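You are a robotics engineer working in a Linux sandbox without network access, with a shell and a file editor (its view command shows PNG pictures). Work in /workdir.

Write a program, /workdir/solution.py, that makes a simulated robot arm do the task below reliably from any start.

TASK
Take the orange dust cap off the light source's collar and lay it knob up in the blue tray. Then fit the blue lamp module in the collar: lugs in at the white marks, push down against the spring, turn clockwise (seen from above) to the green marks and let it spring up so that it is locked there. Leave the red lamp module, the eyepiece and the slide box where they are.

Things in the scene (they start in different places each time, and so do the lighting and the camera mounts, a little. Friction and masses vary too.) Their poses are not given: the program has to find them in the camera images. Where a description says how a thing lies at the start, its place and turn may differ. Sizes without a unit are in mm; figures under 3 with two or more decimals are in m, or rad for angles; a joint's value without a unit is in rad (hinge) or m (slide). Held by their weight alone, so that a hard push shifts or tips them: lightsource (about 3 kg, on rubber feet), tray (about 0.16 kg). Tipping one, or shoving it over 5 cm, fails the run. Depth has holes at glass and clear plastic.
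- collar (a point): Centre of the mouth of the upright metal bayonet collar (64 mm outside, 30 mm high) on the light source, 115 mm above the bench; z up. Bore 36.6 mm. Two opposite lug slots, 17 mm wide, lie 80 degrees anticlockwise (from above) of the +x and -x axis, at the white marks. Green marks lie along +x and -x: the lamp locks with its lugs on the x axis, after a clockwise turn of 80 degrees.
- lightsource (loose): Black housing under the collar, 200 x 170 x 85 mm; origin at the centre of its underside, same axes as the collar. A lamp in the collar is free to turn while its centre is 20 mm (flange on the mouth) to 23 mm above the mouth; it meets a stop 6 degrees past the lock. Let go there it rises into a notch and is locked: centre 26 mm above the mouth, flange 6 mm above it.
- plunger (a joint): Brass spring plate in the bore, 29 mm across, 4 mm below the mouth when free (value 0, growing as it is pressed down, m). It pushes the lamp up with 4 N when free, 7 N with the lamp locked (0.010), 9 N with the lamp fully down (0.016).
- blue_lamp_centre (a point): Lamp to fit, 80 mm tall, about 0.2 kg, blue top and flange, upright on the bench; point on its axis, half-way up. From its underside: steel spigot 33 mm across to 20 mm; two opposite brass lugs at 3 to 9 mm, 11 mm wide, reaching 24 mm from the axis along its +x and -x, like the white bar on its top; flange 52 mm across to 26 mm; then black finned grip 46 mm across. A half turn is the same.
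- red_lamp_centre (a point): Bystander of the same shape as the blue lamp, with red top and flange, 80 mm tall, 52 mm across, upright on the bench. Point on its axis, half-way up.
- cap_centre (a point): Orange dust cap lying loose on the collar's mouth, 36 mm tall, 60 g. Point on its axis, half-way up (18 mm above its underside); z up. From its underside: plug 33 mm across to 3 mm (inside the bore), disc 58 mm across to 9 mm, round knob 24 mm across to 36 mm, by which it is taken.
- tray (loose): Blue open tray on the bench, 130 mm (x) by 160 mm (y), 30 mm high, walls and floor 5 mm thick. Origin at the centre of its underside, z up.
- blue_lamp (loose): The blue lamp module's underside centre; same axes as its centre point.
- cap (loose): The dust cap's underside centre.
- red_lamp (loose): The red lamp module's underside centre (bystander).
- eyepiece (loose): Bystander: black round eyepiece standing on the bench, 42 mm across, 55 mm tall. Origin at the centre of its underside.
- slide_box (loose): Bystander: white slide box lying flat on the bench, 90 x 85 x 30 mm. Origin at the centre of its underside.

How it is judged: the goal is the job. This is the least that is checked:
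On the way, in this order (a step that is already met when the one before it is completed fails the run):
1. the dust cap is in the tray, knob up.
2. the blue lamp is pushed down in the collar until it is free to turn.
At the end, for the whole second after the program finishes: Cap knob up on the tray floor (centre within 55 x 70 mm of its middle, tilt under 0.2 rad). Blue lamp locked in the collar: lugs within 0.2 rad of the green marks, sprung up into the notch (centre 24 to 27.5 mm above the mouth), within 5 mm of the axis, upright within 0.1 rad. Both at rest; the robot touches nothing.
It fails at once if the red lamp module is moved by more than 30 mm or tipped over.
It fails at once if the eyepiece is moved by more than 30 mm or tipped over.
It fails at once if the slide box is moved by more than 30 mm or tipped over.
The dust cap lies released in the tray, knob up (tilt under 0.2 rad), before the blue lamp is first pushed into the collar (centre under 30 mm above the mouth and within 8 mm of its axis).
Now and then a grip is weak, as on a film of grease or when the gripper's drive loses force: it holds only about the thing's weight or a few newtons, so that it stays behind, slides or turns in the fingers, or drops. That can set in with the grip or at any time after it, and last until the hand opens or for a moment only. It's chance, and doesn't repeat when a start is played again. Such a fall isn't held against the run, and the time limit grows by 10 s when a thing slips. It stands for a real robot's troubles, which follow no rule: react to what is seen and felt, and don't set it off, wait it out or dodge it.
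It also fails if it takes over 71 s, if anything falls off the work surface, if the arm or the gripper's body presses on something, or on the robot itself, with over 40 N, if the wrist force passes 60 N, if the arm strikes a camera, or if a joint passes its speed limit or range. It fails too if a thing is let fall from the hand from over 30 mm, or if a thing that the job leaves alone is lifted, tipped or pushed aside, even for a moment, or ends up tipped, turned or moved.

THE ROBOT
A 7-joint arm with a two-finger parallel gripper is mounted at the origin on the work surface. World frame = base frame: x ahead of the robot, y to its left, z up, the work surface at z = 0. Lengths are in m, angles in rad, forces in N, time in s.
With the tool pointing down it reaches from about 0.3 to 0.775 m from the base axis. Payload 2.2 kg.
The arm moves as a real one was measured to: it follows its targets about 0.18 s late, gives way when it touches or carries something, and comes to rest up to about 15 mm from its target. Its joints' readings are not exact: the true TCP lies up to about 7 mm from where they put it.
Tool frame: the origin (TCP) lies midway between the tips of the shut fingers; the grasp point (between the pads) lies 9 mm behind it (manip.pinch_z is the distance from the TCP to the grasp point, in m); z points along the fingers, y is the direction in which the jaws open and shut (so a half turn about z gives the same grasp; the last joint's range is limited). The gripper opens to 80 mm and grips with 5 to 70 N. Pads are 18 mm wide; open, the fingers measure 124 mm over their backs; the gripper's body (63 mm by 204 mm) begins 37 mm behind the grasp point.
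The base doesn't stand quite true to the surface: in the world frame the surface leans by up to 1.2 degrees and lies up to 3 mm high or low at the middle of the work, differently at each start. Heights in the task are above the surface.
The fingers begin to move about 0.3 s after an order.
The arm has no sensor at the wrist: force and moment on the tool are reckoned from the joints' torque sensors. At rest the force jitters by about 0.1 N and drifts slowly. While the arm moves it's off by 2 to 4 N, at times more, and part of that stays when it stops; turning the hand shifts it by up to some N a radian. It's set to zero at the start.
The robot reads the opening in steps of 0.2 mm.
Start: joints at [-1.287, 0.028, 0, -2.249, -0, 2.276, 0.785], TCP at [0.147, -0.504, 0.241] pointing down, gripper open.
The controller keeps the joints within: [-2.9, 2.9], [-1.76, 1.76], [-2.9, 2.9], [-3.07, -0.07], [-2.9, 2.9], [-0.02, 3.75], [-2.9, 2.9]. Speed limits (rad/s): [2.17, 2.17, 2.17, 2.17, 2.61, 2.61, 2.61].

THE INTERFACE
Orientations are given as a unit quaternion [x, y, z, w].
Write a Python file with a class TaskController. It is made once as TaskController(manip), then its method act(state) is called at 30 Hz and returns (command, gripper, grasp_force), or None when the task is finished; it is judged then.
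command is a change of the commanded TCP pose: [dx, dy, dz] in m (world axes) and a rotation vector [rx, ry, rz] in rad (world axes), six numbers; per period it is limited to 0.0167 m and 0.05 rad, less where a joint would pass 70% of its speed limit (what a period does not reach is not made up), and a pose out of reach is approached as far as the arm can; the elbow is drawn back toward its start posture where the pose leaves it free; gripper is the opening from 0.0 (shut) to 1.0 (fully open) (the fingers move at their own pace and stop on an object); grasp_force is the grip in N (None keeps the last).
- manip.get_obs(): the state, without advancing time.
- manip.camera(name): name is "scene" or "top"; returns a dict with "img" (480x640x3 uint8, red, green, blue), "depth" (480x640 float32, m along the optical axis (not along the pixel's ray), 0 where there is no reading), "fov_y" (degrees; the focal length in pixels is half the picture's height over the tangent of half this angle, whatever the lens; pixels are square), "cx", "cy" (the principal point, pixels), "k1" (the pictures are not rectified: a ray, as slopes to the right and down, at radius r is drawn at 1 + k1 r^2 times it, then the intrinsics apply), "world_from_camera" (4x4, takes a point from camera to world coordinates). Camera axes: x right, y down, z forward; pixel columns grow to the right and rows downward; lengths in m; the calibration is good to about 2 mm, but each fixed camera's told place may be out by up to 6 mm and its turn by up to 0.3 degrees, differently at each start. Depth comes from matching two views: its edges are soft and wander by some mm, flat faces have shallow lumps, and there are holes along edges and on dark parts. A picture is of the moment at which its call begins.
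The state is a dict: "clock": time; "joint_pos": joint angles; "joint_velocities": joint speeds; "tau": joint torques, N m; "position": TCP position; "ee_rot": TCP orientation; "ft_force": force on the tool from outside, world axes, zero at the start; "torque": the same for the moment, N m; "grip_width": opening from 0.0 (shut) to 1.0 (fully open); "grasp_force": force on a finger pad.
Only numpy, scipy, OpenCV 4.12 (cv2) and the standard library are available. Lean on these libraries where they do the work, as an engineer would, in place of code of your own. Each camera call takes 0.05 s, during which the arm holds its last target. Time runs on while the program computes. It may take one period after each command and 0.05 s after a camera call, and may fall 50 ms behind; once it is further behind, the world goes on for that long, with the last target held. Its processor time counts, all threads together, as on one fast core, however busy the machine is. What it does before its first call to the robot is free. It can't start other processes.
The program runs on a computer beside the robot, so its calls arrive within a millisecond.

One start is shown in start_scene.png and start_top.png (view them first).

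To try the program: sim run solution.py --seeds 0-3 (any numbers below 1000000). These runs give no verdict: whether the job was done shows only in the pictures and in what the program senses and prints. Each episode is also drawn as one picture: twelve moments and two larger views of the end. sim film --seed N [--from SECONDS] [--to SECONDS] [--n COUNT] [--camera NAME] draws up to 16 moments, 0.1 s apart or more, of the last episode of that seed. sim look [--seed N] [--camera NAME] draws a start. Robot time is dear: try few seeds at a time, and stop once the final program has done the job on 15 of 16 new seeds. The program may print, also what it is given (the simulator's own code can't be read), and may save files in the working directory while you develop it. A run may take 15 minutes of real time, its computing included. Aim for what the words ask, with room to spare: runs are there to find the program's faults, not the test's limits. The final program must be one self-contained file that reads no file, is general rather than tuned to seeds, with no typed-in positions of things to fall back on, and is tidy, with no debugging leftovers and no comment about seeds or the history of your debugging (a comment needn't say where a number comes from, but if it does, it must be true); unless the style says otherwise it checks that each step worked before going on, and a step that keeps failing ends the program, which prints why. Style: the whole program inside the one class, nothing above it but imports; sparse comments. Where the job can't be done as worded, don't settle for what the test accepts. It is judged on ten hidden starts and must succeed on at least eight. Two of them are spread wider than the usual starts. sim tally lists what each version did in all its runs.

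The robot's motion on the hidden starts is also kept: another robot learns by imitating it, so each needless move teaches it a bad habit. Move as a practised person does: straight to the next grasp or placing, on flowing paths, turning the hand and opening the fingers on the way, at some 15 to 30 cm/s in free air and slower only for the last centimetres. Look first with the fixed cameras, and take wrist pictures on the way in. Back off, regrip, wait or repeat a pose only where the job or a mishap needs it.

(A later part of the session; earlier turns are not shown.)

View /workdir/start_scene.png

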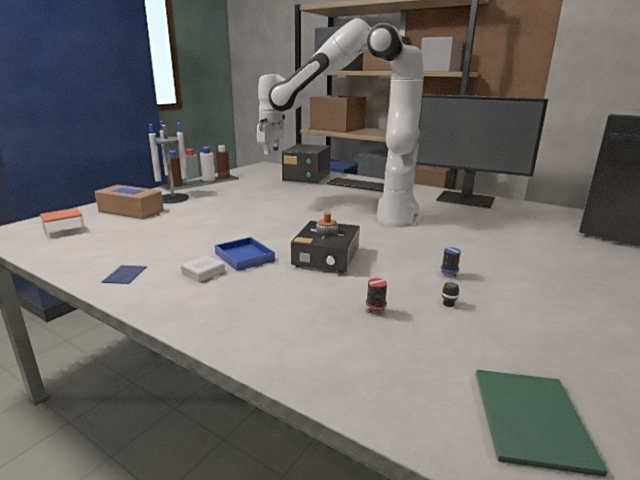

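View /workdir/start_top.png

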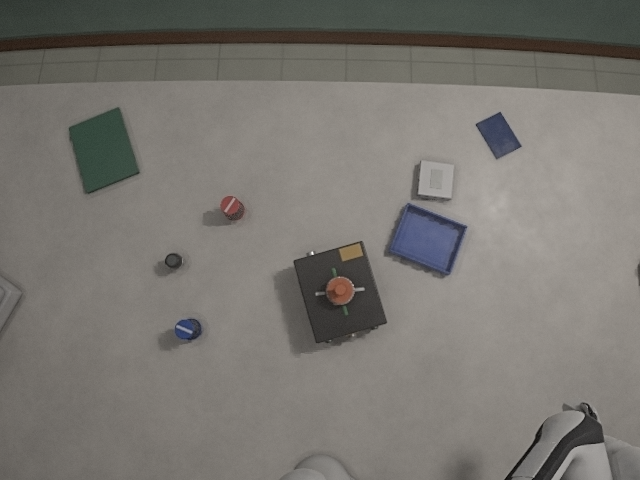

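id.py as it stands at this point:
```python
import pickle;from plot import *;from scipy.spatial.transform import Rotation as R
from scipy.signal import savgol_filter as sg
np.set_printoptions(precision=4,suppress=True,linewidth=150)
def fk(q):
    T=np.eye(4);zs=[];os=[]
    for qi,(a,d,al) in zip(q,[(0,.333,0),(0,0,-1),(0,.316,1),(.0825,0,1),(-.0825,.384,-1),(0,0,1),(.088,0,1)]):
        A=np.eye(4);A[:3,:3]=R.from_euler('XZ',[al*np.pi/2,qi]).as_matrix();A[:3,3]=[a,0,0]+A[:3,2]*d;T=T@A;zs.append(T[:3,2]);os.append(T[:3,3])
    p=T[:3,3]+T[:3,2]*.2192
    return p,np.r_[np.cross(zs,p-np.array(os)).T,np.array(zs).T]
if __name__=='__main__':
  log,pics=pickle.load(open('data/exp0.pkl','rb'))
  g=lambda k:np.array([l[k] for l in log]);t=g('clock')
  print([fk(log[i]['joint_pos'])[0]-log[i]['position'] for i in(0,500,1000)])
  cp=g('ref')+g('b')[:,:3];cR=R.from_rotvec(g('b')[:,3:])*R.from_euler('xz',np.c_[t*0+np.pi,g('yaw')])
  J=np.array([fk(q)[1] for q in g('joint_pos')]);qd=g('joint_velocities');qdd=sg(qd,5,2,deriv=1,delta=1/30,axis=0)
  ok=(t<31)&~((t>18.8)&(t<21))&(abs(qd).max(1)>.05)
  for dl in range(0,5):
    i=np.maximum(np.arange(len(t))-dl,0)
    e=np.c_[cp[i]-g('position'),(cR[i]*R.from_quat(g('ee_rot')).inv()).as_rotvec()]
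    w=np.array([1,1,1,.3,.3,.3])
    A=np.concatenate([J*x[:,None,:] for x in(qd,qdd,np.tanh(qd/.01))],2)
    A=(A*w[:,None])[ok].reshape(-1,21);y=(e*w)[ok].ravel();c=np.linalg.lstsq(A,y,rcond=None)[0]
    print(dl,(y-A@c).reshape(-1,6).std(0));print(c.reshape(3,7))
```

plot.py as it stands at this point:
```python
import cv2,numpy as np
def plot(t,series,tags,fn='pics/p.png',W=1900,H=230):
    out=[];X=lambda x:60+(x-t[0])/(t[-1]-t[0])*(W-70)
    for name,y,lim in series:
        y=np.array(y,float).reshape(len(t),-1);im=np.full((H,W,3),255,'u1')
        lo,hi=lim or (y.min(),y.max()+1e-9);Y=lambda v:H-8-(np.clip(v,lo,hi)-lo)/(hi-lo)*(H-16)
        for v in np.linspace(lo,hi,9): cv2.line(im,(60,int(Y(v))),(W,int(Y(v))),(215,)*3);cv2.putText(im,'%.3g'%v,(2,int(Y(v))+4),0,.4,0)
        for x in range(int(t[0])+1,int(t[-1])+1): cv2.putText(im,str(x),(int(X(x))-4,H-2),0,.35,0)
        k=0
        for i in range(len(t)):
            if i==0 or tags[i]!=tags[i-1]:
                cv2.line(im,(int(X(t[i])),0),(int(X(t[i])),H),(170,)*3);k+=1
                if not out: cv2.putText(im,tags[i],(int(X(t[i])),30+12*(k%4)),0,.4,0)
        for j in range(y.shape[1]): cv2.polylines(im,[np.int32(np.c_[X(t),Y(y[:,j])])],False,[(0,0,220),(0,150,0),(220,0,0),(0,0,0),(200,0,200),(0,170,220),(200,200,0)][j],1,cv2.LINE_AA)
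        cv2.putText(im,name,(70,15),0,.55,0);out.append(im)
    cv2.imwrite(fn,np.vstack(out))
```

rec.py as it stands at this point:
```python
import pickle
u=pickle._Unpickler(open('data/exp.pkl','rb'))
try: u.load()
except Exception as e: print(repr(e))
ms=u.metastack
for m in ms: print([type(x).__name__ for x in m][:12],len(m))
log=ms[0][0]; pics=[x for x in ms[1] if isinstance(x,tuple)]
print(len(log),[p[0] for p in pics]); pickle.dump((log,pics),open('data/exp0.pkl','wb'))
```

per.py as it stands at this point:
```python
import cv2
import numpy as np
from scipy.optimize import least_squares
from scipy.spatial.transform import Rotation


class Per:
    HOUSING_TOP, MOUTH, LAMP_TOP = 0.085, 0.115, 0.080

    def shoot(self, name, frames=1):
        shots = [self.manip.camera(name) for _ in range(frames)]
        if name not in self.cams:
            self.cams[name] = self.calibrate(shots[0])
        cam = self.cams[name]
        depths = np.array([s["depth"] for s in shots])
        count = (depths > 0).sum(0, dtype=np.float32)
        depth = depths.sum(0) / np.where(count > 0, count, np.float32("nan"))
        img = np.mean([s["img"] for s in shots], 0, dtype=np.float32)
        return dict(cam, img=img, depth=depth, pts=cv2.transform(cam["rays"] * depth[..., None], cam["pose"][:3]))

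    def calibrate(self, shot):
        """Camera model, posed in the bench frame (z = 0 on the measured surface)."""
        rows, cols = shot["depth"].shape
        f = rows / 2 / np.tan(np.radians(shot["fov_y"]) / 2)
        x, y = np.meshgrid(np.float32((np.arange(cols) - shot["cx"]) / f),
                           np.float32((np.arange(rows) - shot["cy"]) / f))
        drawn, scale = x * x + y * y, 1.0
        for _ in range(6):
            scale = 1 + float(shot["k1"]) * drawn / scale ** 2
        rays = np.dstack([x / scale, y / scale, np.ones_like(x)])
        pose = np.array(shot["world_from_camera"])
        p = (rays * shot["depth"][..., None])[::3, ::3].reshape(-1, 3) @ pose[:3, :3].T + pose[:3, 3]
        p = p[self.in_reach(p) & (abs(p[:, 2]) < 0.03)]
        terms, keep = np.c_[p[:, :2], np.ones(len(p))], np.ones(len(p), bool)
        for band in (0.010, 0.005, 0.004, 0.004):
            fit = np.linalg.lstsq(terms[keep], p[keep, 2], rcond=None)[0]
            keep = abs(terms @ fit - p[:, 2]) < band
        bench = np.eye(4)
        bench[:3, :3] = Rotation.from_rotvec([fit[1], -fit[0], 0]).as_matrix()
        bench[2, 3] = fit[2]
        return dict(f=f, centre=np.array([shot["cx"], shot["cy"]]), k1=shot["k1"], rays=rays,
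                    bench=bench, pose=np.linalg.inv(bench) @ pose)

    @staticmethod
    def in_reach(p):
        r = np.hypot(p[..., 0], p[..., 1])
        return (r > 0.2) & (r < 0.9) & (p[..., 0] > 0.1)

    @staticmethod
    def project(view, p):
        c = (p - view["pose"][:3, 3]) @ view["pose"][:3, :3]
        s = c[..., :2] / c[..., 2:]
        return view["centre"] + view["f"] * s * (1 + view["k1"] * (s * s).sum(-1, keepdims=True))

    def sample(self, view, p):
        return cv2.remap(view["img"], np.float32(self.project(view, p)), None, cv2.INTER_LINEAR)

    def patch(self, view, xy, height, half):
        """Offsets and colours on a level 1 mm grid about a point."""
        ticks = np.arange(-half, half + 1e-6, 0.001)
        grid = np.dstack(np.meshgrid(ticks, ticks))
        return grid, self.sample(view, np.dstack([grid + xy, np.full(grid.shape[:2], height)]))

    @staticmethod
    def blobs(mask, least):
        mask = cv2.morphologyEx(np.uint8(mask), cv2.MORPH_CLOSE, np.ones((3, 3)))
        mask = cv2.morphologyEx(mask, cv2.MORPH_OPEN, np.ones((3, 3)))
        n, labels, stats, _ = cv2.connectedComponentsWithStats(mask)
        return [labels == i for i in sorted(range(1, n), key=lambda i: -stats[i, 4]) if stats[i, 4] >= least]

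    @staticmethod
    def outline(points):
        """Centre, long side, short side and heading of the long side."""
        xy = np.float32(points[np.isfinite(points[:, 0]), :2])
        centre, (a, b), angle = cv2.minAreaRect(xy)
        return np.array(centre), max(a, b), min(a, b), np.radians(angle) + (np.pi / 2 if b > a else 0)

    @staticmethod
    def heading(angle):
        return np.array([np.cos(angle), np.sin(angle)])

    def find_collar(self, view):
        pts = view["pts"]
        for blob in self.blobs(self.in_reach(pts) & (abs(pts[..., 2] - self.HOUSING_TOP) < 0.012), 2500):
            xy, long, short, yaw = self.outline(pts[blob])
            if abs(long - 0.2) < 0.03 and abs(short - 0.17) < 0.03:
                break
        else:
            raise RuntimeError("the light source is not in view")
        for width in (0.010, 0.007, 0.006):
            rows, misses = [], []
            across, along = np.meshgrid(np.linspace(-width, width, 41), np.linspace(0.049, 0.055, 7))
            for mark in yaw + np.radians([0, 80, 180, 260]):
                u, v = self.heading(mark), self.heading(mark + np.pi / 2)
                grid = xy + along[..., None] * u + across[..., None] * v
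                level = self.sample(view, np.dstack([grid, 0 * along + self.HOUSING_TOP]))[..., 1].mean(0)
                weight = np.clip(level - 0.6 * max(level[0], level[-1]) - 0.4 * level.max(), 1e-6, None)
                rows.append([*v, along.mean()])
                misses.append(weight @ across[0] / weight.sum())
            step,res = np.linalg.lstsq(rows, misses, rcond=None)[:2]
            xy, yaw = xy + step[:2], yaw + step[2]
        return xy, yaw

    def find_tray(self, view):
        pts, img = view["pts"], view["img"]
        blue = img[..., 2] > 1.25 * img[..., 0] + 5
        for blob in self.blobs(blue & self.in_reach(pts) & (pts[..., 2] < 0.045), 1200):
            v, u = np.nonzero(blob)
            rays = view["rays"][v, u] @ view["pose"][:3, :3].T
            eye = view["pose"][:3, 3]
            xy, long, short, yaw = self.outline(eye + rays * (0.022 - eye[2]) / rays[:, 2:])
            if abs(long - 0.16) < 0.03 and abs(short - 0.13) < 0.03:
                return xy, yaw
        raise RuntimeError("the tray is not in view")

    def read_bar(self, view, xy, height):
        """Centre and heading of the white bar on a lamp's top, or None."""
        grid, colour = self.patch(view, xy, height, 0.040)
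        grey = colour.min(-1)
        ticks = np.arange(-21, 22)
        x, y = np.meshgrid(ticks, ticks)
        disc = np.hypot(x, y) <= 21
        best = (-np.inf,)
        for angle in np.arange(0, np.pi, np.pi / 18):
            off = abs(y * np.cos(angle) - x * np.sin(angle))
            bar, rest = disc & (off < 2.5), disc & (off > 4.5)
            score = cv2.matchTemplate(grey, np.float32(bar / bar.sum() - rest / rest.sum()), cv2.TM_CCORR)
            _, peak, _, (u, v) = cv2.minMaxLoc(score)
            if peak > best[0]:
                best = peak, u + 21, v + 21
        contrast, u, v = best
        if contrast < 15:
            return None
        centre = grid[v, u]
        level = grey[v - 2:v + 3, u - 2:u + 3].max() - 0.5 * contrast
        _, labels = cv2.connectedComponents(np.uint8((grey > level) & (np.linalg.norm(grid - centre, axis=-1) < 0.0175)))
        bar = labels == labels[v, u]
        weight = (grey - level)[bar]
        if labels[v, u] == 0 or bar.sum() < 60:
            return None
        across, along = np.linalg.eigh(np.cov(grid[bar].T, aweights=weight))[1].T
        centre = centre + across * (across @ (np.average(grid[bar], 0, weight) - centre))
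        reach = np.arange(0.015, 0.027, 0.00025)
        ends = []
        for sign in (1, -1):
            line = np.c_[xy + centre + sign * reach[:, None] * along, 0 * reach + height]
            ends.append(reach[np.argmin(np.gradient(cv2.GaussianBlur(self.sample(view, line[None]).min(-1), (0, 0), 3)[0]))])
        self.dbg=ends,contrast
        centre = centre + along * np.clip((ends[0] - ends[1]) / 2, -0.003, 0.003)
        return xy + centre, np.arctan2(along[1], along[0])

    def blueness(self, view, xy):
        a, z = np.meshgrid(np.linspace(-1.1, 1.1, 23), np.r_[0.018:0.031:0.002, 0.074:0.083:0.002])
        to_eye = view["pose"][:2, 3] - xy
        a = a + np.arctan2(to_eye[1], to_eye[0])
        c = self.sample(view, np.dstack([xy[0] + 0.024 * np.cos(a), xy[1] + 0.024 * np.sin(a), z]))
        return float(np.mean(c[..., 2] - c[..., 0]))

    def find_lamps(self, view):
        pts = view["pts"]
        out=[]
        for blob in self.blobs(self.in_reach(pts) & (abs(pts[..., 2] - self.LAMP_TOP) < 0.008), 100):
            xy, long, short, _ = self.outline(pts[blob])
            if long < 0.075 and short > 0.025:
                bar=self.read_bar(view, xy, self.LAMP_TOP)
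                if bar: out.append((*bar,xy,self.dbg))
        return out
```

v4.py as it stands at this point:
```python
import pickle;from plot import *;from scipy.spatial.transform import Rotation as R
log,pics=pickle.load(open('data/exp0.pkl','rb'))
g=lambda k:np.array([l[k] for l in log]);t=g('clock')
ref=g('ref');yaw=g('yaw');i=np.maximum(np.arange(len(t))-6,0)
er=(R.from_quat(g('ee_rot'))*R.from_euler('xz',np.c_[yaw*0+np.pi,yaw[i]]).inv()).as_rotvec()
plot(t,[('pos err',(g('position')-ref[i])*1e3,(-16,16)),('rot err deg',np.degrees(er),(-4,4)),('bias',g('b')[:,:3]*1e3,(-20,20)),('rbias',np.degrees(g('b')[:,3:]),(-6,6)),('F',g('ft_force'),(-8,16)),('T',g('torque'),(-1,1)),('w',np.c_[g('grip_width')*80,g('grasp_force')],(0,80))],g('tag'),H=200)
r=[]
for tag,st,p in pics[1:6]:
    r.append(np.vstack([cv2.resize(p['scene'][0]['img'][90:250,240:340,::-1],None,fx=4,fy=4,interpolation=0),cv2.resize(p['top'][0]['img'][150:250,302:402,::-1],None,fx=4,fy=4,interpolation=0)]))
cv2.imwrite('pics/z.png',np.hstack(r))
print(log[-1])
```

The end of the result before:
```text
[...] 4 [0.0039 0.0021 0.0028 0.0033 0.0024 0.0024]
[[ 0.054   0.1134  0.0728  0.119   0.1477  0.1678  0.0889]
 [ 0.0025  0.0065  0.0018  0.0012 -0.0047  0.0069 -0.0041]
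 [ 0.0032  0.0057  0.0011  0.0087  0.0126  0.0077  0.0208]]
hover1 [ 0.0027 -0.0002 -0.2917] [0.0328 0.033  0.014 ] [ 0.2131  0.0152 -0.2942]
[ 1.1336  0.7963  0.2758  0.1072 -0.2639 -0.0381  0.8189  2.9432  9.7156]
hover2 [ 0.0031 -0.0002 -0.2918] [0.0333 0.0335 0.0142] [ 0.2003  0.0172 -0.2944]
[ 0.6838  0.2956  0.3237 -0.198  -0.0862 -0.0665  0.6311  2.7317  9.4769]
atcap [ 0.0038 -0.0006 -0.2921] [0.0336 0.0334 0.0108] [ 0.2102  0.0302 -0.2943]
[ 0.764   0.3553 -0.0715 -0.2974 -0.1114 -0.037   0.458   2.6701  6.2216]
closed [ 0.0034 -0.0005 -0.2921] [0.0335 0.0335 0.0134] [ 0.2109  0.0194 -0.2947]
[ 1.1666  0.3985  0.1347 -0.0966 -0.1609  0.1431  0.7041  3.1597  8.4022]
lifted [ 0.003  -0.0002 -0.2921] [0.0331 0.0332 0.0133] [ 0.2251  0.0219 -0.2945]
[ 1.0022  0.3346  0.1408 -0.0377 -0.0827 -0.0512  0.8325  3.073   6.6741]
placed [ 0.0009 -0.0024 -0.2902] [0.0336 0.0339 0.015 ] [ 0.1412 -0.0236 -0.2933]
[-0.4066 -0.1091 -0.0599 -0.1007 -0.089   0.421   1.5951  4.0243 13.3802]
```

```bash
cd /workdir; cat > id2.py <<'E'
from id import *
from scipy.optimize import least_squares
log,pics=pickle.load(open('data/exp0.pkl','rb'))
g=lambda k:np.array([l[k] for l in log]);t=g('clock')
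cp=g('ref')+g('b')[:,:3];cR=R.from_rotvec(g('b')[:,3:])*R.from_euler('xz',np.c_[t*0+np.pi,g('yaw')])
J=np.array([fk(q)[1] for q in g('joint_pos')]);qd=g('joint_velocities');qdd=sg(qd,5,2,deriv=1,delta=1/30,axis=0)
q=g('joint_pos');z=np.zeros_like(q)
for i in range(1,len(q)): z[i]=np.clip(z[i-1]+(q[i]-q[i-1])/.0005,-1,1)
ok=(t<31)&~((t>18.8)&(t<21))&(abs(qd).max(1)>.05)
w=np.array([1,1,1,.3,.3,.3])
def f(x,dl,full=False):
    kx=np.repeat(np.exp(x[:2]),3);Kq=np.diag([40,30,50,25,35,25,10.])
    i=np.maximum(np.arange(len(t))-dl,0)
    e=np.c_[cp[i]-g('position'),(cR[i]*R.from_quat(g('ee_rot')).inv()).as_rotvec()]
    C=J@np.linalg.inv(J.transpose(0,2,1)*kx@J+Kq)
    A=np.concatenate([C*x[:,None,:] for x in(qd,qdd,z)]+[J@qd[...,None],J@qdd[...,None]],2)
    A=(A*w[:,None]);y=(e*w);c=np.linalg.lstsq(A[ok].reshape(-1,23),y[ok].ravel(),rcond=None)[0]
    r=y-A@c
    return (r,c,y) if full else r[ok].ravel()
for dl in(0,1,2,3):
    x=least_squares(f,np.log([400,15]),args=(dl,)).x;r,c,y=f(x,dl,1);print(dl,np.exp(x),r[ok].std(0));print(c[:21].reshape(3,7),c[21:])
E
python3 id2.py
```

```text
0 [195.7527   0.9371] [0.0029 0.0024 0.0023 0.0026 0.0021 0.0027]
[[ 7.4093  3.8004  7.9716  6.0434  4.9401  2.2225  0.9957]
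 [-0.0576  0.5044 -0.4299 -0.0839 -0.1604 -0.0431 -0.046 ]
 [ 0.0797  0.5369 -0.3881  0.6584  0.2056  0.0837  0.1244]] [0.1478 0.0202]
1 [357.2224  16.7512] [0.0028 0.002  0.002  0.0021 0.0019 0.0027]
[[-1.9079  1.9273  2.1233  5.0517  5.2325  2.1871  1.0396]
 [-0.3801  0.6014 -1.6295 -0.2456 -0.6624 -0.035  -0.1603]
 [ 0.136   0.7    -0.6171  0.8357  0.5652  0.1316  0.3328]] [0.1618 0.0161]
2 [369.3627  19.4179] [0.0026 0.0017 0.0017 0.002  0.0018 0.0026]
[[-3.3974  2.2334  0.8807  4.8074  5.0029  2.1104  1.0074]
 [-0.3834  0.5292 -1.6207 -0.2972 -0.7026 -0.0483 -0.2173]
 [ 0.1679  0.6848 -0.5775  0.8617  0.6413  0.1686  0.3792]] [0.1335 0.0121]
3 [366.6495  20.1389] [0.0024 0.0015 0.0015 0.002  0.0017 0.0025]
[[-4.1149  2.5419  0.3486  4.5724  4.8107  2.0253  0.9582]
 [-0.3623  0.4181 -1.4465 -0.3535 -0.6944 -0.0715 -0.2574]
 [ 0.1975  0.6563 -0.5244  0.8787  0.6834  0.1978  0.3991]] [0.1029 0.0089]
```

```bash
cd /workdir; rm data/exp.pkl; cat > solution.py <<'E'
import cv2
import numpy as np
from scipy.ndimage import gaussian_filter1d
from scipy.optimize import least_squares
from scipy.spatial.transform import Rotation


class TaskController:
    """Moves the dust cap to the tray, then locks the blue lamp in the bayonet collar.

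    Everything is planned in the bench frame (z = 0 on the surface the top camera sees).
    A hand pose is [x, y, z, yaw, lean], lean being about the jaws' axis.
    The steps are generators that yield once per control period.
    """

    DT = 1 / 30
    HOUSING_TOP, MOUTH, TRAY_FLOOR = 0.085, 0.115, 0.005
    LAMP_TOP, SPIGOT, LAMP_WIDTH, KNOB_WIDTH = 0.080, 0.020, 0.046, 0.024
    LAMP_HOLD, CAP_HOLD = 0.048, 0.016  # fingertips above the thing's underside
    LOCK_TURN = np.radians(80)
    TWIST_RANGE = (-1.85, 3.4)  # hand yaw less the arm's bearing that the last joint allows
    # The dark round cover on top of the wrist, in the tool frame less the last joint's turn.
    COVER_CENTRE, COVER_SLOPE, COVER_RADIUS = np.array([0.003, 0.0, -0.2943]), 0.2, 0.0335

    class Failure(Exception):
        pass

    def __init__(self, manip):
        self.manip = manip
        self.cams = {}
        self.opening, self.squeeze = 0.08, 40.0
        self.shift, self.shift_used = np.zeros(3), np.zeros(3)
        self.held_axes, self.trim = np.ones(6), np.zeros(6)
        self.bench = self.pose = None
        self.lift = 0.0
        self.steps = self.job()

    def act(self, state):
        self.sense(state)
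        try:
            next(self.steps)
        except StopIteration:
            return None
        except self.Failure as why:
            print(f"Stopped: {why}.")
            return None
        return self.servo(), self.opening / 0.08, self.squeeze

    # ---- The job ----

    def job(self):
        view = self.shoot("top", 2)
        self.collar, self.lock_yaw = self.find_collar(view)
        self.tray, self.tray_yaw = self.find_tray(view)
        lamp = self.find_lamp(view)
        self.shoot("scene", 2)
        self.start_servo(view["bench"])
        cap = np.r_[self.collar, self.MOUTH - 0.003]
        yield from self.move_cap(view, cap)
        yield from self.fit_lamp(view, lamp)
        view = yield from self.look_at(np.r_[self.collar, self.MOUTH])
        lamp = self.find_lamp(view)
        print('final', (lamp[0] - np.r_[self.collar, self.MOUTH-.04])*1e3, np.degrees(self.half_turn(lamp[1] - self.lock_yaw)))

    def move_cap(self, view, cap):
        grasp = cap + [0, 0, self.CAP_HOLD]
        place = np.r_[self.tray, self.TRAY_FLOOR + self.CAP_HOLD]
        twist = self.pose[3] - self.bearing(self.pose)
        twists = np.arange(*self.TWIST_RANGE, 0.08)
        last = twists[np.argmin(self.crowding(view, place, twists, 0.05, 0.0) + abs(twists - twist))]
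        first = twists[np.argmin(self.crowding(view, grasp, twists, 0.05, 0.04) + abs(twists - (twist + last) / 2))]
        yield from self.reach(grasp, first + self.bearing(grasp), 0.05)
        yield from self.close(self.KNOB_WIDTH, 30)
        top = grasp[2] + 0.045
        yield from self.move([self.over(grasp, top), self.over(place, 0.15), place + [0, 0, 0.02]],
                             last + self.bearing(place), end_speed=0.05)
        yield from self.set_down(place[2])
        yield from self.release(0.05)

    def fit_lamp(self, view, lamp):
        base, lugs = lamp
        grasp = base + [0, 0, self.LAMP_HOLD]
        twists = np.arange(*self.TWIST_RANGE, 0.08)
        swing = self.bearing(self.collar) - self.bearing(grasp)
        turns = self.half_turn(self.lock_yaw + self.LOCK_TURN - lugs - swing) + np.pi * np.c_[[-1, 0, 1]]
        cost = (self.crowding(view, grasp, twists, 0.068, 0.04) + abs(turns)
                + 0.5 * abs(twists - self.pose[3] + self.bearing(self.pose)))
        cost[(twists + turns < self.TWIST_RANGE[0] + 1.7) | (twists + turns > self.TWIST_RANGE[1] - 0.3)] = np.inf
        i, j = np.unravel_index(np.argmin(cost), cost.shape)
        yield from self.reach(grasp, twists[j] + self.bearing(grasp), 0.068)
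        yield from self.close(self.LAMP_WIDTH, 60)
        yaw = self.yaw + turns[i, 0] + swing
        hover = np.r_[self.collar, self.MOUTH + self.LAMP_HOLD + 0.014]
        top = hover[2] + 0.035
        yield from self.move([self.over(grasp, top), self.over(hover, top), hover], yaw)
        yield from self.settle(0.003)
        self.sight_wrist()
        self.shoot("scene", 2)
        yield from self.insert()

    def insert(self):
        rim = self.MOUTH + self.LAMP_HOLD
        yield from self.move([self.over(self.pose, rim + 0.003)], speed=0.03, end_speed=0.02)
        zero, free_trim = self.lift, self.trim[2]
        self.held_axes[2] = 0
        for _ in range(120):
            self.press(zero + 17)
            if self.tcp[2] < rim - 0.006:
                self.held_axes[:2] = 0
            if self.lift - zero > 13:
                break
            yield
        print('depth', rim - self.tcp[2], self.tcp[:2] - self.collar)
        if self.tcp[2] > rim - 0.015:
            raise self.Failure("blocked")
        yield from self.probe()
        yield from self.move([self.pose[:3]], self.pose[3] - self.LOCK_TURN - 0.02)
        yield from self.wait(0.25)
        yield from self.move([self.over(self.pose, self.tcp[2] + 0.006)])
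        yield from self.release(0.07)

    def probe(self):
        yield

    # ---- Handling ----

    def reach(self, grasp, yaw, opening):
        """Arc over to a grasp, sighting the wrist on the way down."""
        top = max(self.MOUTH + 0.05, grasp[2] + 0.08)
        rise = [self.over(self.pose, top)] if self.pose[2] < top else []
        sighted = False
        for left in self.move(rise + [self.over(grasp, top), grasp], yaw):
            if left < 0.25:
                self.opening = opening
            if left < 0.09 and not sighted:
                self.sight_wrist()
                sighted = True
            yield
        yield from self.settle(0.003)

    def close(self, width, force):
        self.opening, self.squeeze = 0.0, force
        for _ in self.wait(1.3):
            if self.state["grasp_force"] > 0.5 * force or self.width < width / 2:
                break
            yield
        return abs(self.width - width) < 0.005

    def release(self, opening):
        self.opening, start = opening, self.width
        for _ in self.wait(1.0):
            if self.width > min(start + 0.008, opening - 0.002):
                break
            yield
        loose = self.held_axes[:3] == 0
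        moved = (self.tcp - self.pose[:3]) * loose
        self.pose[:3] += moved
        self.model[:, :3] += moved
        self.trim[:3] -= moved
        self.held_axes[:] = 1

    def set_down(self, height):
        """Lower the hand until the thing in it is borne from below."""
        zero = self.lift
        while self.pose[2] > height - 0.014:
            self.pose[2] -= (0.05 if self.pose[2] > height + 0.003 else 0.025) * self.DT
            if self.lift - zero > 3 and self.speed[2] > -0.008:
                break
            yield
        self.held_axes[:3] = 0

    def press(self, force):
        self.pose[2] -= np.clip(0.006 * (force - self.lift), -0.045, 0.045) * self.DT

    def look_at(self, point):
        """Lift the hand and swing it just out of the top camera's line of sight to a point."""
        eye = self.cams["top"]["pose"][:3, 3]
        line = point + np.c_[[0, 0.4]] * (eye - point)
        bearings, radii = np.arctan2(line[:, 1], line[:, 0]), np.hypot(line[:, 0], line[:, 1])
        right, left = min(bearings - 0.18 / radii), max(bearings + 0.15 / radii)
        now = self.bearing(self.pose)
        if right < now < left:
            aside = np.clip(np.hypot(*self.pose[:2]), 0.4, 0.62) * self.heading(min(left, right, key=lambda b: abs(b - now)))
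            top = max(self.pose[2] + 0.02, point[2] + 0.12, self.MOUTH + 0.07)
            yield from self.move([self.over(self.pose, top), self.over(aside, top)], blend=0.03)
            yield from self.settle(0.01)
        return self.shoot("top", 2)

    def crowding(self, view, tcp, twists, opening, own_radius):
        """Cost, for each twist of the hand, of its body and fingers coming near other things."""
        p = view["pts"][::2, ::2].reshape(-1, 3) - tcp
        radius = np.hypot(p[:, 0], p[:, 1])
        p = p[(radius > own_radius) & (radius < 0.15) & (p[:, 2] + tcp[2] > 0.015) & (p[:, 2] + tcp[2] < 0.16)]
        yaws = twists + self.bearing(tcp)
        x, y, z = abs(p[:, :2] @ self.heading(yaws)), abs(p[:, :2] @ self.heading(yaws + np.pi / 2)), p[:, 2:]
        gap = np.full(len(yaws), 0.025)
        for half_x, half_y, bottom in ((0.012, opening / 2 + 0.022, 0.0), (0.032, 0.102, 0.046)):
            distance = np.maximum(np.maximum(x - half_x, y - half_y), 1.5 * (bottom - z))
            gap = np.minimum(gap, distance.min(0, initial=1))
        return 200 * (0.025 - gap)

    # ---- Motion ----

    def move(self, points, yaw=None, lean=0.0, speed=0.28, end_speed=0.0, blend=0.055):
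        """Follow a polyline with rounded corners, turning on the way; yields the distance left."""
        corners = np.array([self.pose[:3], *points])
        path, u = [corners[:1]], np.linspace(0, 1, 40)[:, None]
        for a, b, c in zip(corners, corners[1:], corners[2:]):
            ends = []
            for end in (a, c):
                share = 0.7 if np.array_equal(end, corners[0]) or np.array_equal(end, corners[-1]) else 0.5
                ends.append(b + (end - b) * min(share, blend / (np.linalg.norm(end - b) + 1e-9)))
            path.append((1 - u) ** 2 * ends[0] + 2 * u * (1 - u) * b + u ** 2 * ends[1])
        path = np.vstack(path + [corners[-1:]])
        run = np.r_[0, np.cumsum(np.linalg.norm(np.diff(path, axis=0), axis=1) + 1e-7)]
        s, ds = np.linspace(0, run[-1], 200, retstep=True)
        path = np.column_stack([np.interp(s, run, axis) for axis in path.T])

        margin = min(0.05, s[-1] / 4) if len(points) > 1 else 0.0
        share = np.clip((s - margin) / (s[-1] - 2 * margin), 0, 1)
        rate = np.clip(np.minimum(share, 1 - share) * 5, 0, 1) if margin else np.ones_like(s)
        turn = np.array([self.pose[3] if yaw is None else yaw, lean]) - self.pose[3:]
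        path = np.c_[path, self.pose[3:] + np.outer(np.cumsum(rate) / rate.sum(), turn)]

        turn_per_m = np.linalg.norm(turn) * rate / rate.sum() / ds + 1e-9
        bend = np.linalg.norm(np.gradient(np.gradient(path[:, :3], ds, axis=0), ds, axis=0), axis=1) + 1e-9
        v = np.minimum(np.minimum(speed, 1.25 / turn_per_m), np.sqrt(1.2 / bend))
        v[0], v[-1] = 0.0, end_speed
        gain = 2 * ds * np.minimum(0.8, 5.0 / turn_per_m)
        for i in range(1, len(s)):
            v[i] = min(v[i], np.sqrt(v[i - 1] ** 2 + gain[i]))
        for i in range(len(s) - 2, -1, -1):
            v[i] = min(v[i], np.sqrt(v[i + 1] ** 2 + 0.5 * gain[i]))
        times = np.r_[0, np.cumsum(2 * ds / (v[1:] + v[:-1]))]
        for t in np.arange(self.DT, times[-1] + self.DT, self.DT):
            self.pose = np.array([np.interp(t, times, axis) for axis in path.T])
            yield s[-1] - np.interp(t, times, s)

    def wait(self, seconds):
        yield from range(round(seconds / self.DT))

    def settle(self, tolerance):
        for _ in self.wait(1.0):
            if np.linalg.norm(self.tcp - self.pose[:3]) < tolerance:
                break
            yield

    def start_servo(self, bench):
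        self.bench, self.bench_rot = bench, Rotation.from_matrix(bench[:3, :3])
        state = self.manip.get_obs()
        position, rotation = self.hand_in_bench(state)
        self.pose = np.r_[position, self.bearing(rotation.apply([1, 0, 0])), 0.0]
        self.sent = position, rotation
        self.model, self.model_time = np.tile(self.pose, (4, 1)), state["clock"]
        self.sense(state)

    def hand_in_bench(self, state):
        return (self.bench_rot.inv().apply(state["position"] - self.bench[:3, 3]),
                self.bench_rot.inv() * Rotation.from_quat(state["ee_rot"]))

    def sense(self, state):
        self.state, self.width = state, 0.08 * state["grip_width"]
        self.lift += 0.3 * (state["ft_force"][2] - self.lift)
        if self.bench is None:
            return
        position, self.rotation = self.hand_in_bench(state)
        elapsed = state["clock"] - self.model_time
        self.speed = (position - self.position) / elapsed if elapsed > 0 else np.zeros(3)
        self.position, self.tcp = position, position - self.shift
        self.yaw = self.pose[3] + self.half_turn(self.bearing(self.rotation.apply([1, 0, 0])) - self.pose[3])
        # Three lags in a row stand for the arm's delay, so that the servo corrects only friction and sag.
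        for _ in range(round(elapsed * 300)):
            self.model[1:] += (self.model[:-1] - self.model[1:]) / (300 * 0.064)
        self.model_time = state["clock"]

    def servo(self):
        """PI correction on the held axes; on the others the arm is left to give way."""
        self.shift_used += 0.25 * (self.shift - self.shift_used)
        self.model[0] = self.pose + np.r_[self.shift_used, 0, 0]
        due = self.model[-1]
        error = self.held_axes * np.r_[due[:3] - self.position, (self.attitude(due) * self.rotation.inv()).as_rotvec()]
        limit = np.repeat([0.022, 0.06], 3)
        self.trim = np.clip(self.trim + 5.0 * self.DT * error, -limit, limit)
        push = self.trim + np.clip(0.7 * error, -limit / 2, limit / 2)
        step = self.model[0, :3] + push[:3] - self.sent[0]
        spin = (Rotation.from_rotvec(push[3:]) * self.attitude(self.pose) * self.sent[1].inv()).as_rotvec()
        step *= min(1, 0.016 / (np.linalg.norm(step) + 1e-9))
        spin *= min(1, 0.049 / (np.linalg.norm(spin) + 1e-9))
        self.sent = self.sent[0] + step, Rotation.from_rotvec(spin) * self.sent[1]
        return self.bench_rot.apply([step, spin]).ravel()

    # ---- Vision ----

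    def shoot(self, name, frames=1):
        state = self.manip.get_obs()
        shots = [self.manip.camera(name) for _ in range(frames)]
        if name not in self.cams:
            self.cams[name] = self.calibrate(shots[0])
        cam = self.cams[name]
        count = sum(np.float32(s["depth"] > 0) for s in shots)
        depth = sum(s["depth"] for s in shots) / np.where(count > 0, count, np.float32("nan"))
        img = sum(np.float32(s["img"]) for s in shots) / frames
        return dict(cam, state=state, img=img, pts=cv2.transform(cam["rays"] * depth[..., None], cam["pose"][:3]))

    def calibrate(self, shot):
        """Camera model, posed in the bench frame by a plane fit to the surface."""
        rows, cols = shot["depth"].shape
        f = rows / 2 / np.tan(np.radians(shot["fov_y"]) / 2)
        x, y = np.meshgrid(np.float32((np.arange(cols) - shot["cx"]) / f),
                           np.float32((np.arange(rows) - shot["cy"]) / f))
        drawn, scale = x * x + y * y, 1.0
        for _ in range(6):
            scale = 1 + float(shot["k1"]) * drawn / scale ** 2
        rays = np.dstack([x / scale, y / scale, np.ones_like(x)])
        pose = np.array(shot["world_from_camera"])
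        p = (rays * shot["depth"][..., None])[::3, ::3].reshape(-1, 3) @ pose[:3, :3].T + pose[:3, 3]
        p = p[self.in_reach(p) & (abs(p[:, 2]) < 0.03)]
        terms, keep = np.c_[p[:, :2], np.ones(len(p))], np.ones(len(p), bool)
        for band in (0.010, 0.005, 0.004, 0.004):
            fit = np.linalg.lstsq(terms[keep], p[keep, 2], rcond=None)[0]
            keep = abs(terms @ fit - p[:, 2]) < band
        bench = np.eye(4)
        bench[:3, :3] = Rotation.from_rotvec([fit[1], -fit[0], 0]).as_matrix()
        bench[2, 3] = fit[2]
        return dict(f=f, centre=np.array([shot["cx"], shot["cy"]]), k1=shot["k1"], rays=rays,
                    bench=bench, pose=np.linalg.inv(bench) @ pose)

    def sight_wrist(self):
        """Measure how far the arm's readings are from the top camera's frame, by the wrist's cover."""
        view = self.shoot("top")
        position, rotation = self.hand_in_bench(view["state"])
        wrist = rotation * Rotation.from_euler("z", np.pi / 4 - view["state"]["joint_pos"][6])
        told = position + wrist.apply(self.COVER_CENTRE)
        axes = (wrist * Rotation.from_euler("y", -self.COVER_SLOPE)).as_matrix().T
        centre, eye = told - self.shift, view["pose"][:3, 3]
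        spokes = self.heading(np.linspace(0, 2 * np.pi, 60, endpoint=False)).T
        for span in (0.018, 0.006, 0.004):
            face = self.sample(view, centre + np.linspace(0.004, 0.02, 8)[:, None, None] * (spokes @ axes[:2]), "pts")
            rise = (face - centre) @ axes[2]
            rise = rise[abs(rise) < 0.03]
            if rise.size < 50:
                return view
            centre = centre + (centre - eye) * np.median(rise) / ((centre - eye) @ axes[2])
            radii = self.COVER_RADIUS + np.arange(-span, span, 0.0002)
            grey = self.sample(view, centre + radii[:, None, None] * (spokes @ axes[:2])).mean(-1)
            slope = gaussian_filter1d(grey, 5, axis=0, order=1, mode="nearest")
            clear = slope.max(0) > 0.4 * np.median(slope.max(0))
            rim = (radii[slope.argmax(0)][:, None] * spokes)[clear]
            fit = least_squares(lambda c: np.linalg.norm(rim - c, axis=1) - self.COVER_RADIUS, np.zeros(2),
                                loss="soft_l1", f_scale=0.0005, gtol=1e-6)
            centre = centre + fit.x @ axes[:2]
        self.dbg = fit.fun
        if np.sum(abs(fit.fun) < 0.0012) > 30 and np.linalg.norm(told - centre) < 0.03:
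            self.shift = told - centre
        return view

    def find_collar(self, view):
        """Axis of the collar and heading of its green marks."""
        pts = view["pts"]
        for blob in self.blobs(self.in_reach(pts) & (abs(pts[..., 2] - self.HOUSING_TOP) < 0.012), 2500):
            xy, long, short, yaw = self.outline(pts[blob])
            if abs(long - 0.2) < 0.03 and abs(short - 0.17) < 0.03:
                break
        else:
            raise self.Failure("the light source is not in view")
        for width in (0.012, 0.007, 0.006):
            rows, misses = [], []
            across, along = np.meshgrid(np.linspace(-width, width, 41), np.linspace(0.049, 0.055, 7))
            for mark in yaw + np.array([0, self.LOCK_TURN, np.pi, np.pi + self.LOCK_TURN]):
                u, v = self.heading(mark), self.heading(mark + np.pi / 2)
                grid = xy + along[..., None] * u + across[..., None] * v
                level = self.sample(view, self.over(grid, self.HOUSING_TOP))[..., 1].mean(0)
                weight = np.clip(level - 0.6 * max(level[0], level[-1]) - 0.4 * level.max(), 1e-6, None)
                rows.append([*v, along.mean()])
                misses.append(weight @ across[0] / weight.sum())
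            step = np.linalg.lstsq(rows, misses, rcond=None)[0]
            xy, yaw = xy + step[:2], yaw + step[2]
        return xy, yaw

    def find_tray(self, view):
        pts, img, eye = view["pts"], view["img"], view["pose"][:3, 3]
        blue = img[..., 2] > 1.25 * img[..., 0] + 5
        for blob in self.blobs(blue & self.in_reach(pts) & (pts[..., 2] < 0.045), 1200):
            rays = view["rays"][blob] @ view["pose"][:3, :3].T
            xy, long, short, yaw = self.outline(eye + rays * (0.022 - eye[2]) / rays[:, 2:])
            if abs(long - 0.16) < 0.03 and abs(short - 0.13) < 0.03:
                return xy, yaw
        raise self.Failure("the tray is not in view")

    def find_lamp(self, view):
        pts = view["pts"]
        found = []
        for low, high in ((0.072, 0.088), (0.16, 0.21)):
            for blob in self.blobs(self.in_reach(pts) & (pts[..., 2] > low) & (pts[..., 2] < high), 100):
                xy, long, short, _ = self.outline(pts[blob])
                if long < 0.075 and short > 0.025:
                    height = np.nanmedian(self.sample(view, self.over(xy + self.grid(0.009), np.nanmedian(pts[blob][:, 2])), "pts")[..., 2])
                    height = self.LAMP_TOP if height < 0.09 else height
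                    bar = self.read_bar(view, xy, height)
                    if bar is not None:
                        base = np.r_[bar[0], height - self.LAMP_TOP]
                        found.append((self.blueness(view, base), base, bar[1]))
        return max(found, key=lambda lamp: lamp[0])[1:]

    def read_bar(self, view, xy, height):
        """Centre and heading of the white bar on a lamp's top, or None."""
        grid = self.grid(0.032)
        grey = self.sample(view, self.over(xy + grid, height)).min(-1)
        window = self.grid(0.021)
        disc = np.linalg.norm(window, axis=-1) <= 0.021
        peaks = []
        for angle in np.arange(0, np.pi, np.pi / 18):
            off = abs(window @ self.heading(angle))
            bar, rest = disc & (off < 0.0025), disc & (off > 0.0045)
            score = cv2.matchTemplate(grey, np.float32(bar / bar.sum() - rest / rest.sum()), cv2.TM_CCORR)
            _, peak, _, (u, v) = cv2.minMaxLoc(score)
            peaks.append((peak, u + len(window) // 2, v + len(window) // 2))
        contrast, u, v = max(peaks)
        centre, level = grid[v, u], grey[v - 2:v + 3, u - 2:u + 3].max() - 0.5 * contrast
        labels = cv2.connectedComponents(np.uint8((grey > level) & (np.linalg.norm(grid - centre, axis=-1) < 0.0175)))[1]
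        bar = labels == labels[v, u]
        if contrast < 25 or labels[v, u] == 0 or bar.sum() < 60:
            return None
        weight = grey[bar] - level
        across, along = np.linalg.eigh(np.cov(grid[bar].T, aweights=weight))[1].T
        centre = xy + centre + across * (across @ (np.average(grid[bar], 0, weight) - centre))
        reach = np.arange(0.015, 0.026, 0.00025)
        halves = self.sample(view, self.over(centre + np.multiply.outer([reach, -reach], along), height)).min(-1)
        ends = reach[gaussian_filter1d(halves, 3, order=1, mode="nearest").argmin(1)]
        return centre + along * np.clip((ends[0] - ends[1]) / 2, -0.003, 0.003), self.bearing(along)

    def blueness(self, view, base):
        """Blue less red on the near side of a standing lamp's flange and top."""
        angle, z = np.meshgrid(np.linspace(-1.1, 1.1, 23), np.r_[0.018:0.031:0.002, 0.074:0.083:0.002])
        angle = angle + self.bearing(view["pose"][:3, 3] - base)
        colour = self.sample(view, base + np.dstack([0.024 * np.cos(angle), 0.024 * np.sin(angle), z]))
        return np.mean(colour[..., 2] - colour[..., 0])

    @staticmethod
    def project(view, p):
        c = (p - view["pose"][:3, 3]) @ view["pose"][:3, :3]
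        slope = c[..., :2] / c[..., 2:]
        return view["centre"] + view["f"] * slope * (1 + view["k1"] * (slope ** 2).sum(-1, keepdims=True))

    def sample(self, view, p, layer="img"):
        return cv2.remap(view[layer], np.float32(self.project(view, p)), None, cv2.INTER_LINEAR)

    @staticmethod
    def blobs(mask, least):
        mask = cv2.morphologyEx(np.uint8(mask), cv2.MORPH_CLOSE, np.ones((3, 3)))
        mask = cv2.morphologyEx(mask, cv2.MORPH_OPEN, np.ones((3, 3)))
        count, labels, stats, _ = cv2.connectedComponentsWithStats(mask)
        areas = stats[:, cv2.CC_STAT_AREA]
        return [labels == i for i in sorted(range(1, count), key=lambda i: -areas[i]) if areas[i] >= least]

    # ---- Geometry ----

    @staticmethod
    def outline(points):
        """Centre, long side, short side and heading of the long side."""
        centre, (a, b), angle = cv2.minAreaRect(np.float32(points[np.isfinite(points[:, 0]), :2]))
        return np.array(centre), max(a, b), min(a, b), np.radians(angle) + (np.pi / 2 if b > a else 0)

    @staticmethod
    def in_reach(p):
        square = p[..., 0] ** 2 + p[..., 1] ** 2
        return (square > 0.2 ** 2) & (square < 0.92 ** 2) & (p[..., 0] > 0.1)

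    @staticmethod
    def grid(half):
        ticks = np.arange(-half, half + 1e-6, 0.001)
        return np.dstack(np.meshgrid(ticks, ticks))

    @staticmethod
    def over(p, height):
        return np.concatenate([p[..., :2], np.full(p.shape[:-1] + (1,), height)], -1)

    @staticmethod
    def attitude(pose):
        return Rotation.from_euler("xyz", [np.pi, pose[4], pose[3]])

    @staticmethod
    def heading(angle):
        return np.array([np.cos(angle), np.sin(angle)])

    @staticmethod
    def bearing(p):
        return np.arctan2(p[1], p[0])

    @staticmethod
    def half_turn(angle):
        return (angle + np.pi / 2) % np.pi - np.pi / 2
E
cat > dev_tail.py <<'E'

import pickle, os, time
np.set_printoptions(precision=4,suppress=True,linewidth=150)
Base=TaskController
class Rec:
    def __init__(s,m): s.m=m; s.pics=[]; s.tag=lambda:''
    def get_obs(s): return s.m.get_obs()
    def camera(s,n):
        st=s.m.get_obs(); c=s.m.camera(n); s.pics.append((n,st,c)); return c
class TaskController(Base):
    def __init__(s,m):
        Base.__init__(s,Rec(m)); s.log=[]; s.tag=''; s.stack=[]; s.mem={}
    def act(s,st):
        try: r=Base.act(s,st)
        except Exception:
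            import traceback; traceback.print_exc(); r=None
        if s.pose is not None:
            s.log.append(dict(st,pose=s.pose.copy(),tcp=s.tcp.copy(),err=np.r_[s.position-s.model[-1,:3],(s.rotation*s.attitude(s.model[-1]).inv()).as_rotvec()],trim=s.trim.copy(),tag=s.tag,shift=s.shift.copy(),yaw=s.yaw,lift=s.lift,speed=s.speed))
        if r is None:
            k='%06d'%(abs(s.manip.pics[0][2]['world_from_camera'][0][3])*1e6); print('log',k)
            pickle.dump((s.log,s.manip.pics[:26],dict(s.mem,collar=getattr(s,'collar',None))),open(f'/workdir/data/r{k}.pkl','wb'))
            return None
        return s.fault(r)
    def fault(s,r): return r
    def sight_wrist(s):
        t=time.process_time();v=Base.sight_wrist(s); print('  t=%.1f shift'%s.state['clock'],(s.shift*1e3).round(1),'cpu %.3f'%(time.process_time()-t)); return v
def wrap(n):
    f=getattr(Base,n)
    def g(s,*a,**k):
        old=s.tag; s.tag=n; s.stack.append(n)
        try: return (yield from f(s,*a,**k))
        finally: s.tag=old; s.stack.pop()
    setattr(TaskController,n,g)
import inspect
for n,f in vars(Base).items():
    if inspect.isgeneratorfunction(f) and n not in('wait','move'): wrap(n)
E
cat > probe_tail.py <<'E'
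def probe(s):
    s.tag='probe'; p0=s.pose[:3].copy(); P=[]
    up=p0+[0,0,.022]
    for d in([1,0],[-1,0],[0,1],[0,-1]):
        yield from s.move([up+np.r_[d,0]*.02]); yield from s.wait(.5)
        P.append(s.position+s.rotation.apply([0,0,.042]))
    P=np.array(P); print('probe',((P-s.shift-np.r_[s.collar,.115])*1e3).round(1).tolist()); s.mem['probe']=P
    yield from s.move([p0]); yield from s.wait(.5)
TaskController.probe=probe
E
cat > show.py <<'E'
import pickle,sys;from plot import *
log,pics,m=pickle.load(open(f'data/r{sys.argv[1]}.pkl','rb'))
if len(sys.argv)>2: log=[l for l in log if float(sys.argv[2])<=l['clock']<=float(sys.argv[3])]
g=lambda k:np.array([l[k] for l in log]);t=g('clock')
plot(t,[('pos err',g('err')[:,:3]*1e3,(-8,8)),('rot err deg',np.degrees(g('err')[:,3:]),(-4,4)),('trim',g('trim')[:,:3]*1e3,(-20,20)),('tcp-collar',(g('tcp')-np.r_[m['collar'],.163])*1e3*[4,4,1],(-24,24)),('speed,z',np.c_[np.linalg.norm(g('speed'),axis=1),g('tcp')[:,2]],(0,.4)),('F,Tz*10',np.c_[g('ft_force'),g('torque')[:,2]*10],(-12,20)),('w',np.c_[g('grip_width')*80,g('grasp_force')],(0,80))],g('tag'),H=180)
E
cat solution.py dev_tail.py probe_tail.py > dev.py; sim run dev.py --seeds 1-2
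```

```text
seed 1: ran (18.55 s)
  peaks (forces smoothed over 0.04 s; joint_speed as a share of its limit): {'wrist_N': 13.91, 'joint_speed': 0.62}
  printed:
      t=3.1 shift [ 7.7 -5.   0.8] cpu 0.018
      t=12.0 shift [ 6.4 -3.1  0.3] cpu 0.012
      t=15.8 shift [ 8.4 -4.4  0.2] cpu 0.015
    depth 0.001326877034720425 [0.0017 0.0009]
    Stopped: blocked.
    log 368243
seed 2: ran (26.68 s)
  peaks (forces smoothed over 0.04 s; joint_speed as a share of its limit): {'wrist_N': 18.05, 'joint_speed': 0.53}
  printed:
      t=2.5 shift [-0.8 -0.6 -2.9] cpu 0.016
      t=9.5 shift [-2.   3.  -2.3] cpu 0.014
      t=14.1 shift [-1.8 -0.5 -1.4] cpu 0.018
    depth 0.02198770769728764 [ 0.0002 -0.0009]
    probe [[0.7, -1.1, -13.7], [-4.0, -1.0, -8.4], [-1.5, 1.6, -7.1], [-0.1, -4.3, -8.0]]
    final [ 1.1429  0.192  26.9514] -2.0428979668840483
    log 354603
seed 1 drawn, picture: /workdir/pics/film_11_1.png
seed 2 drawn, picture: /workdir/pics/film_11_2.png
2 run
```

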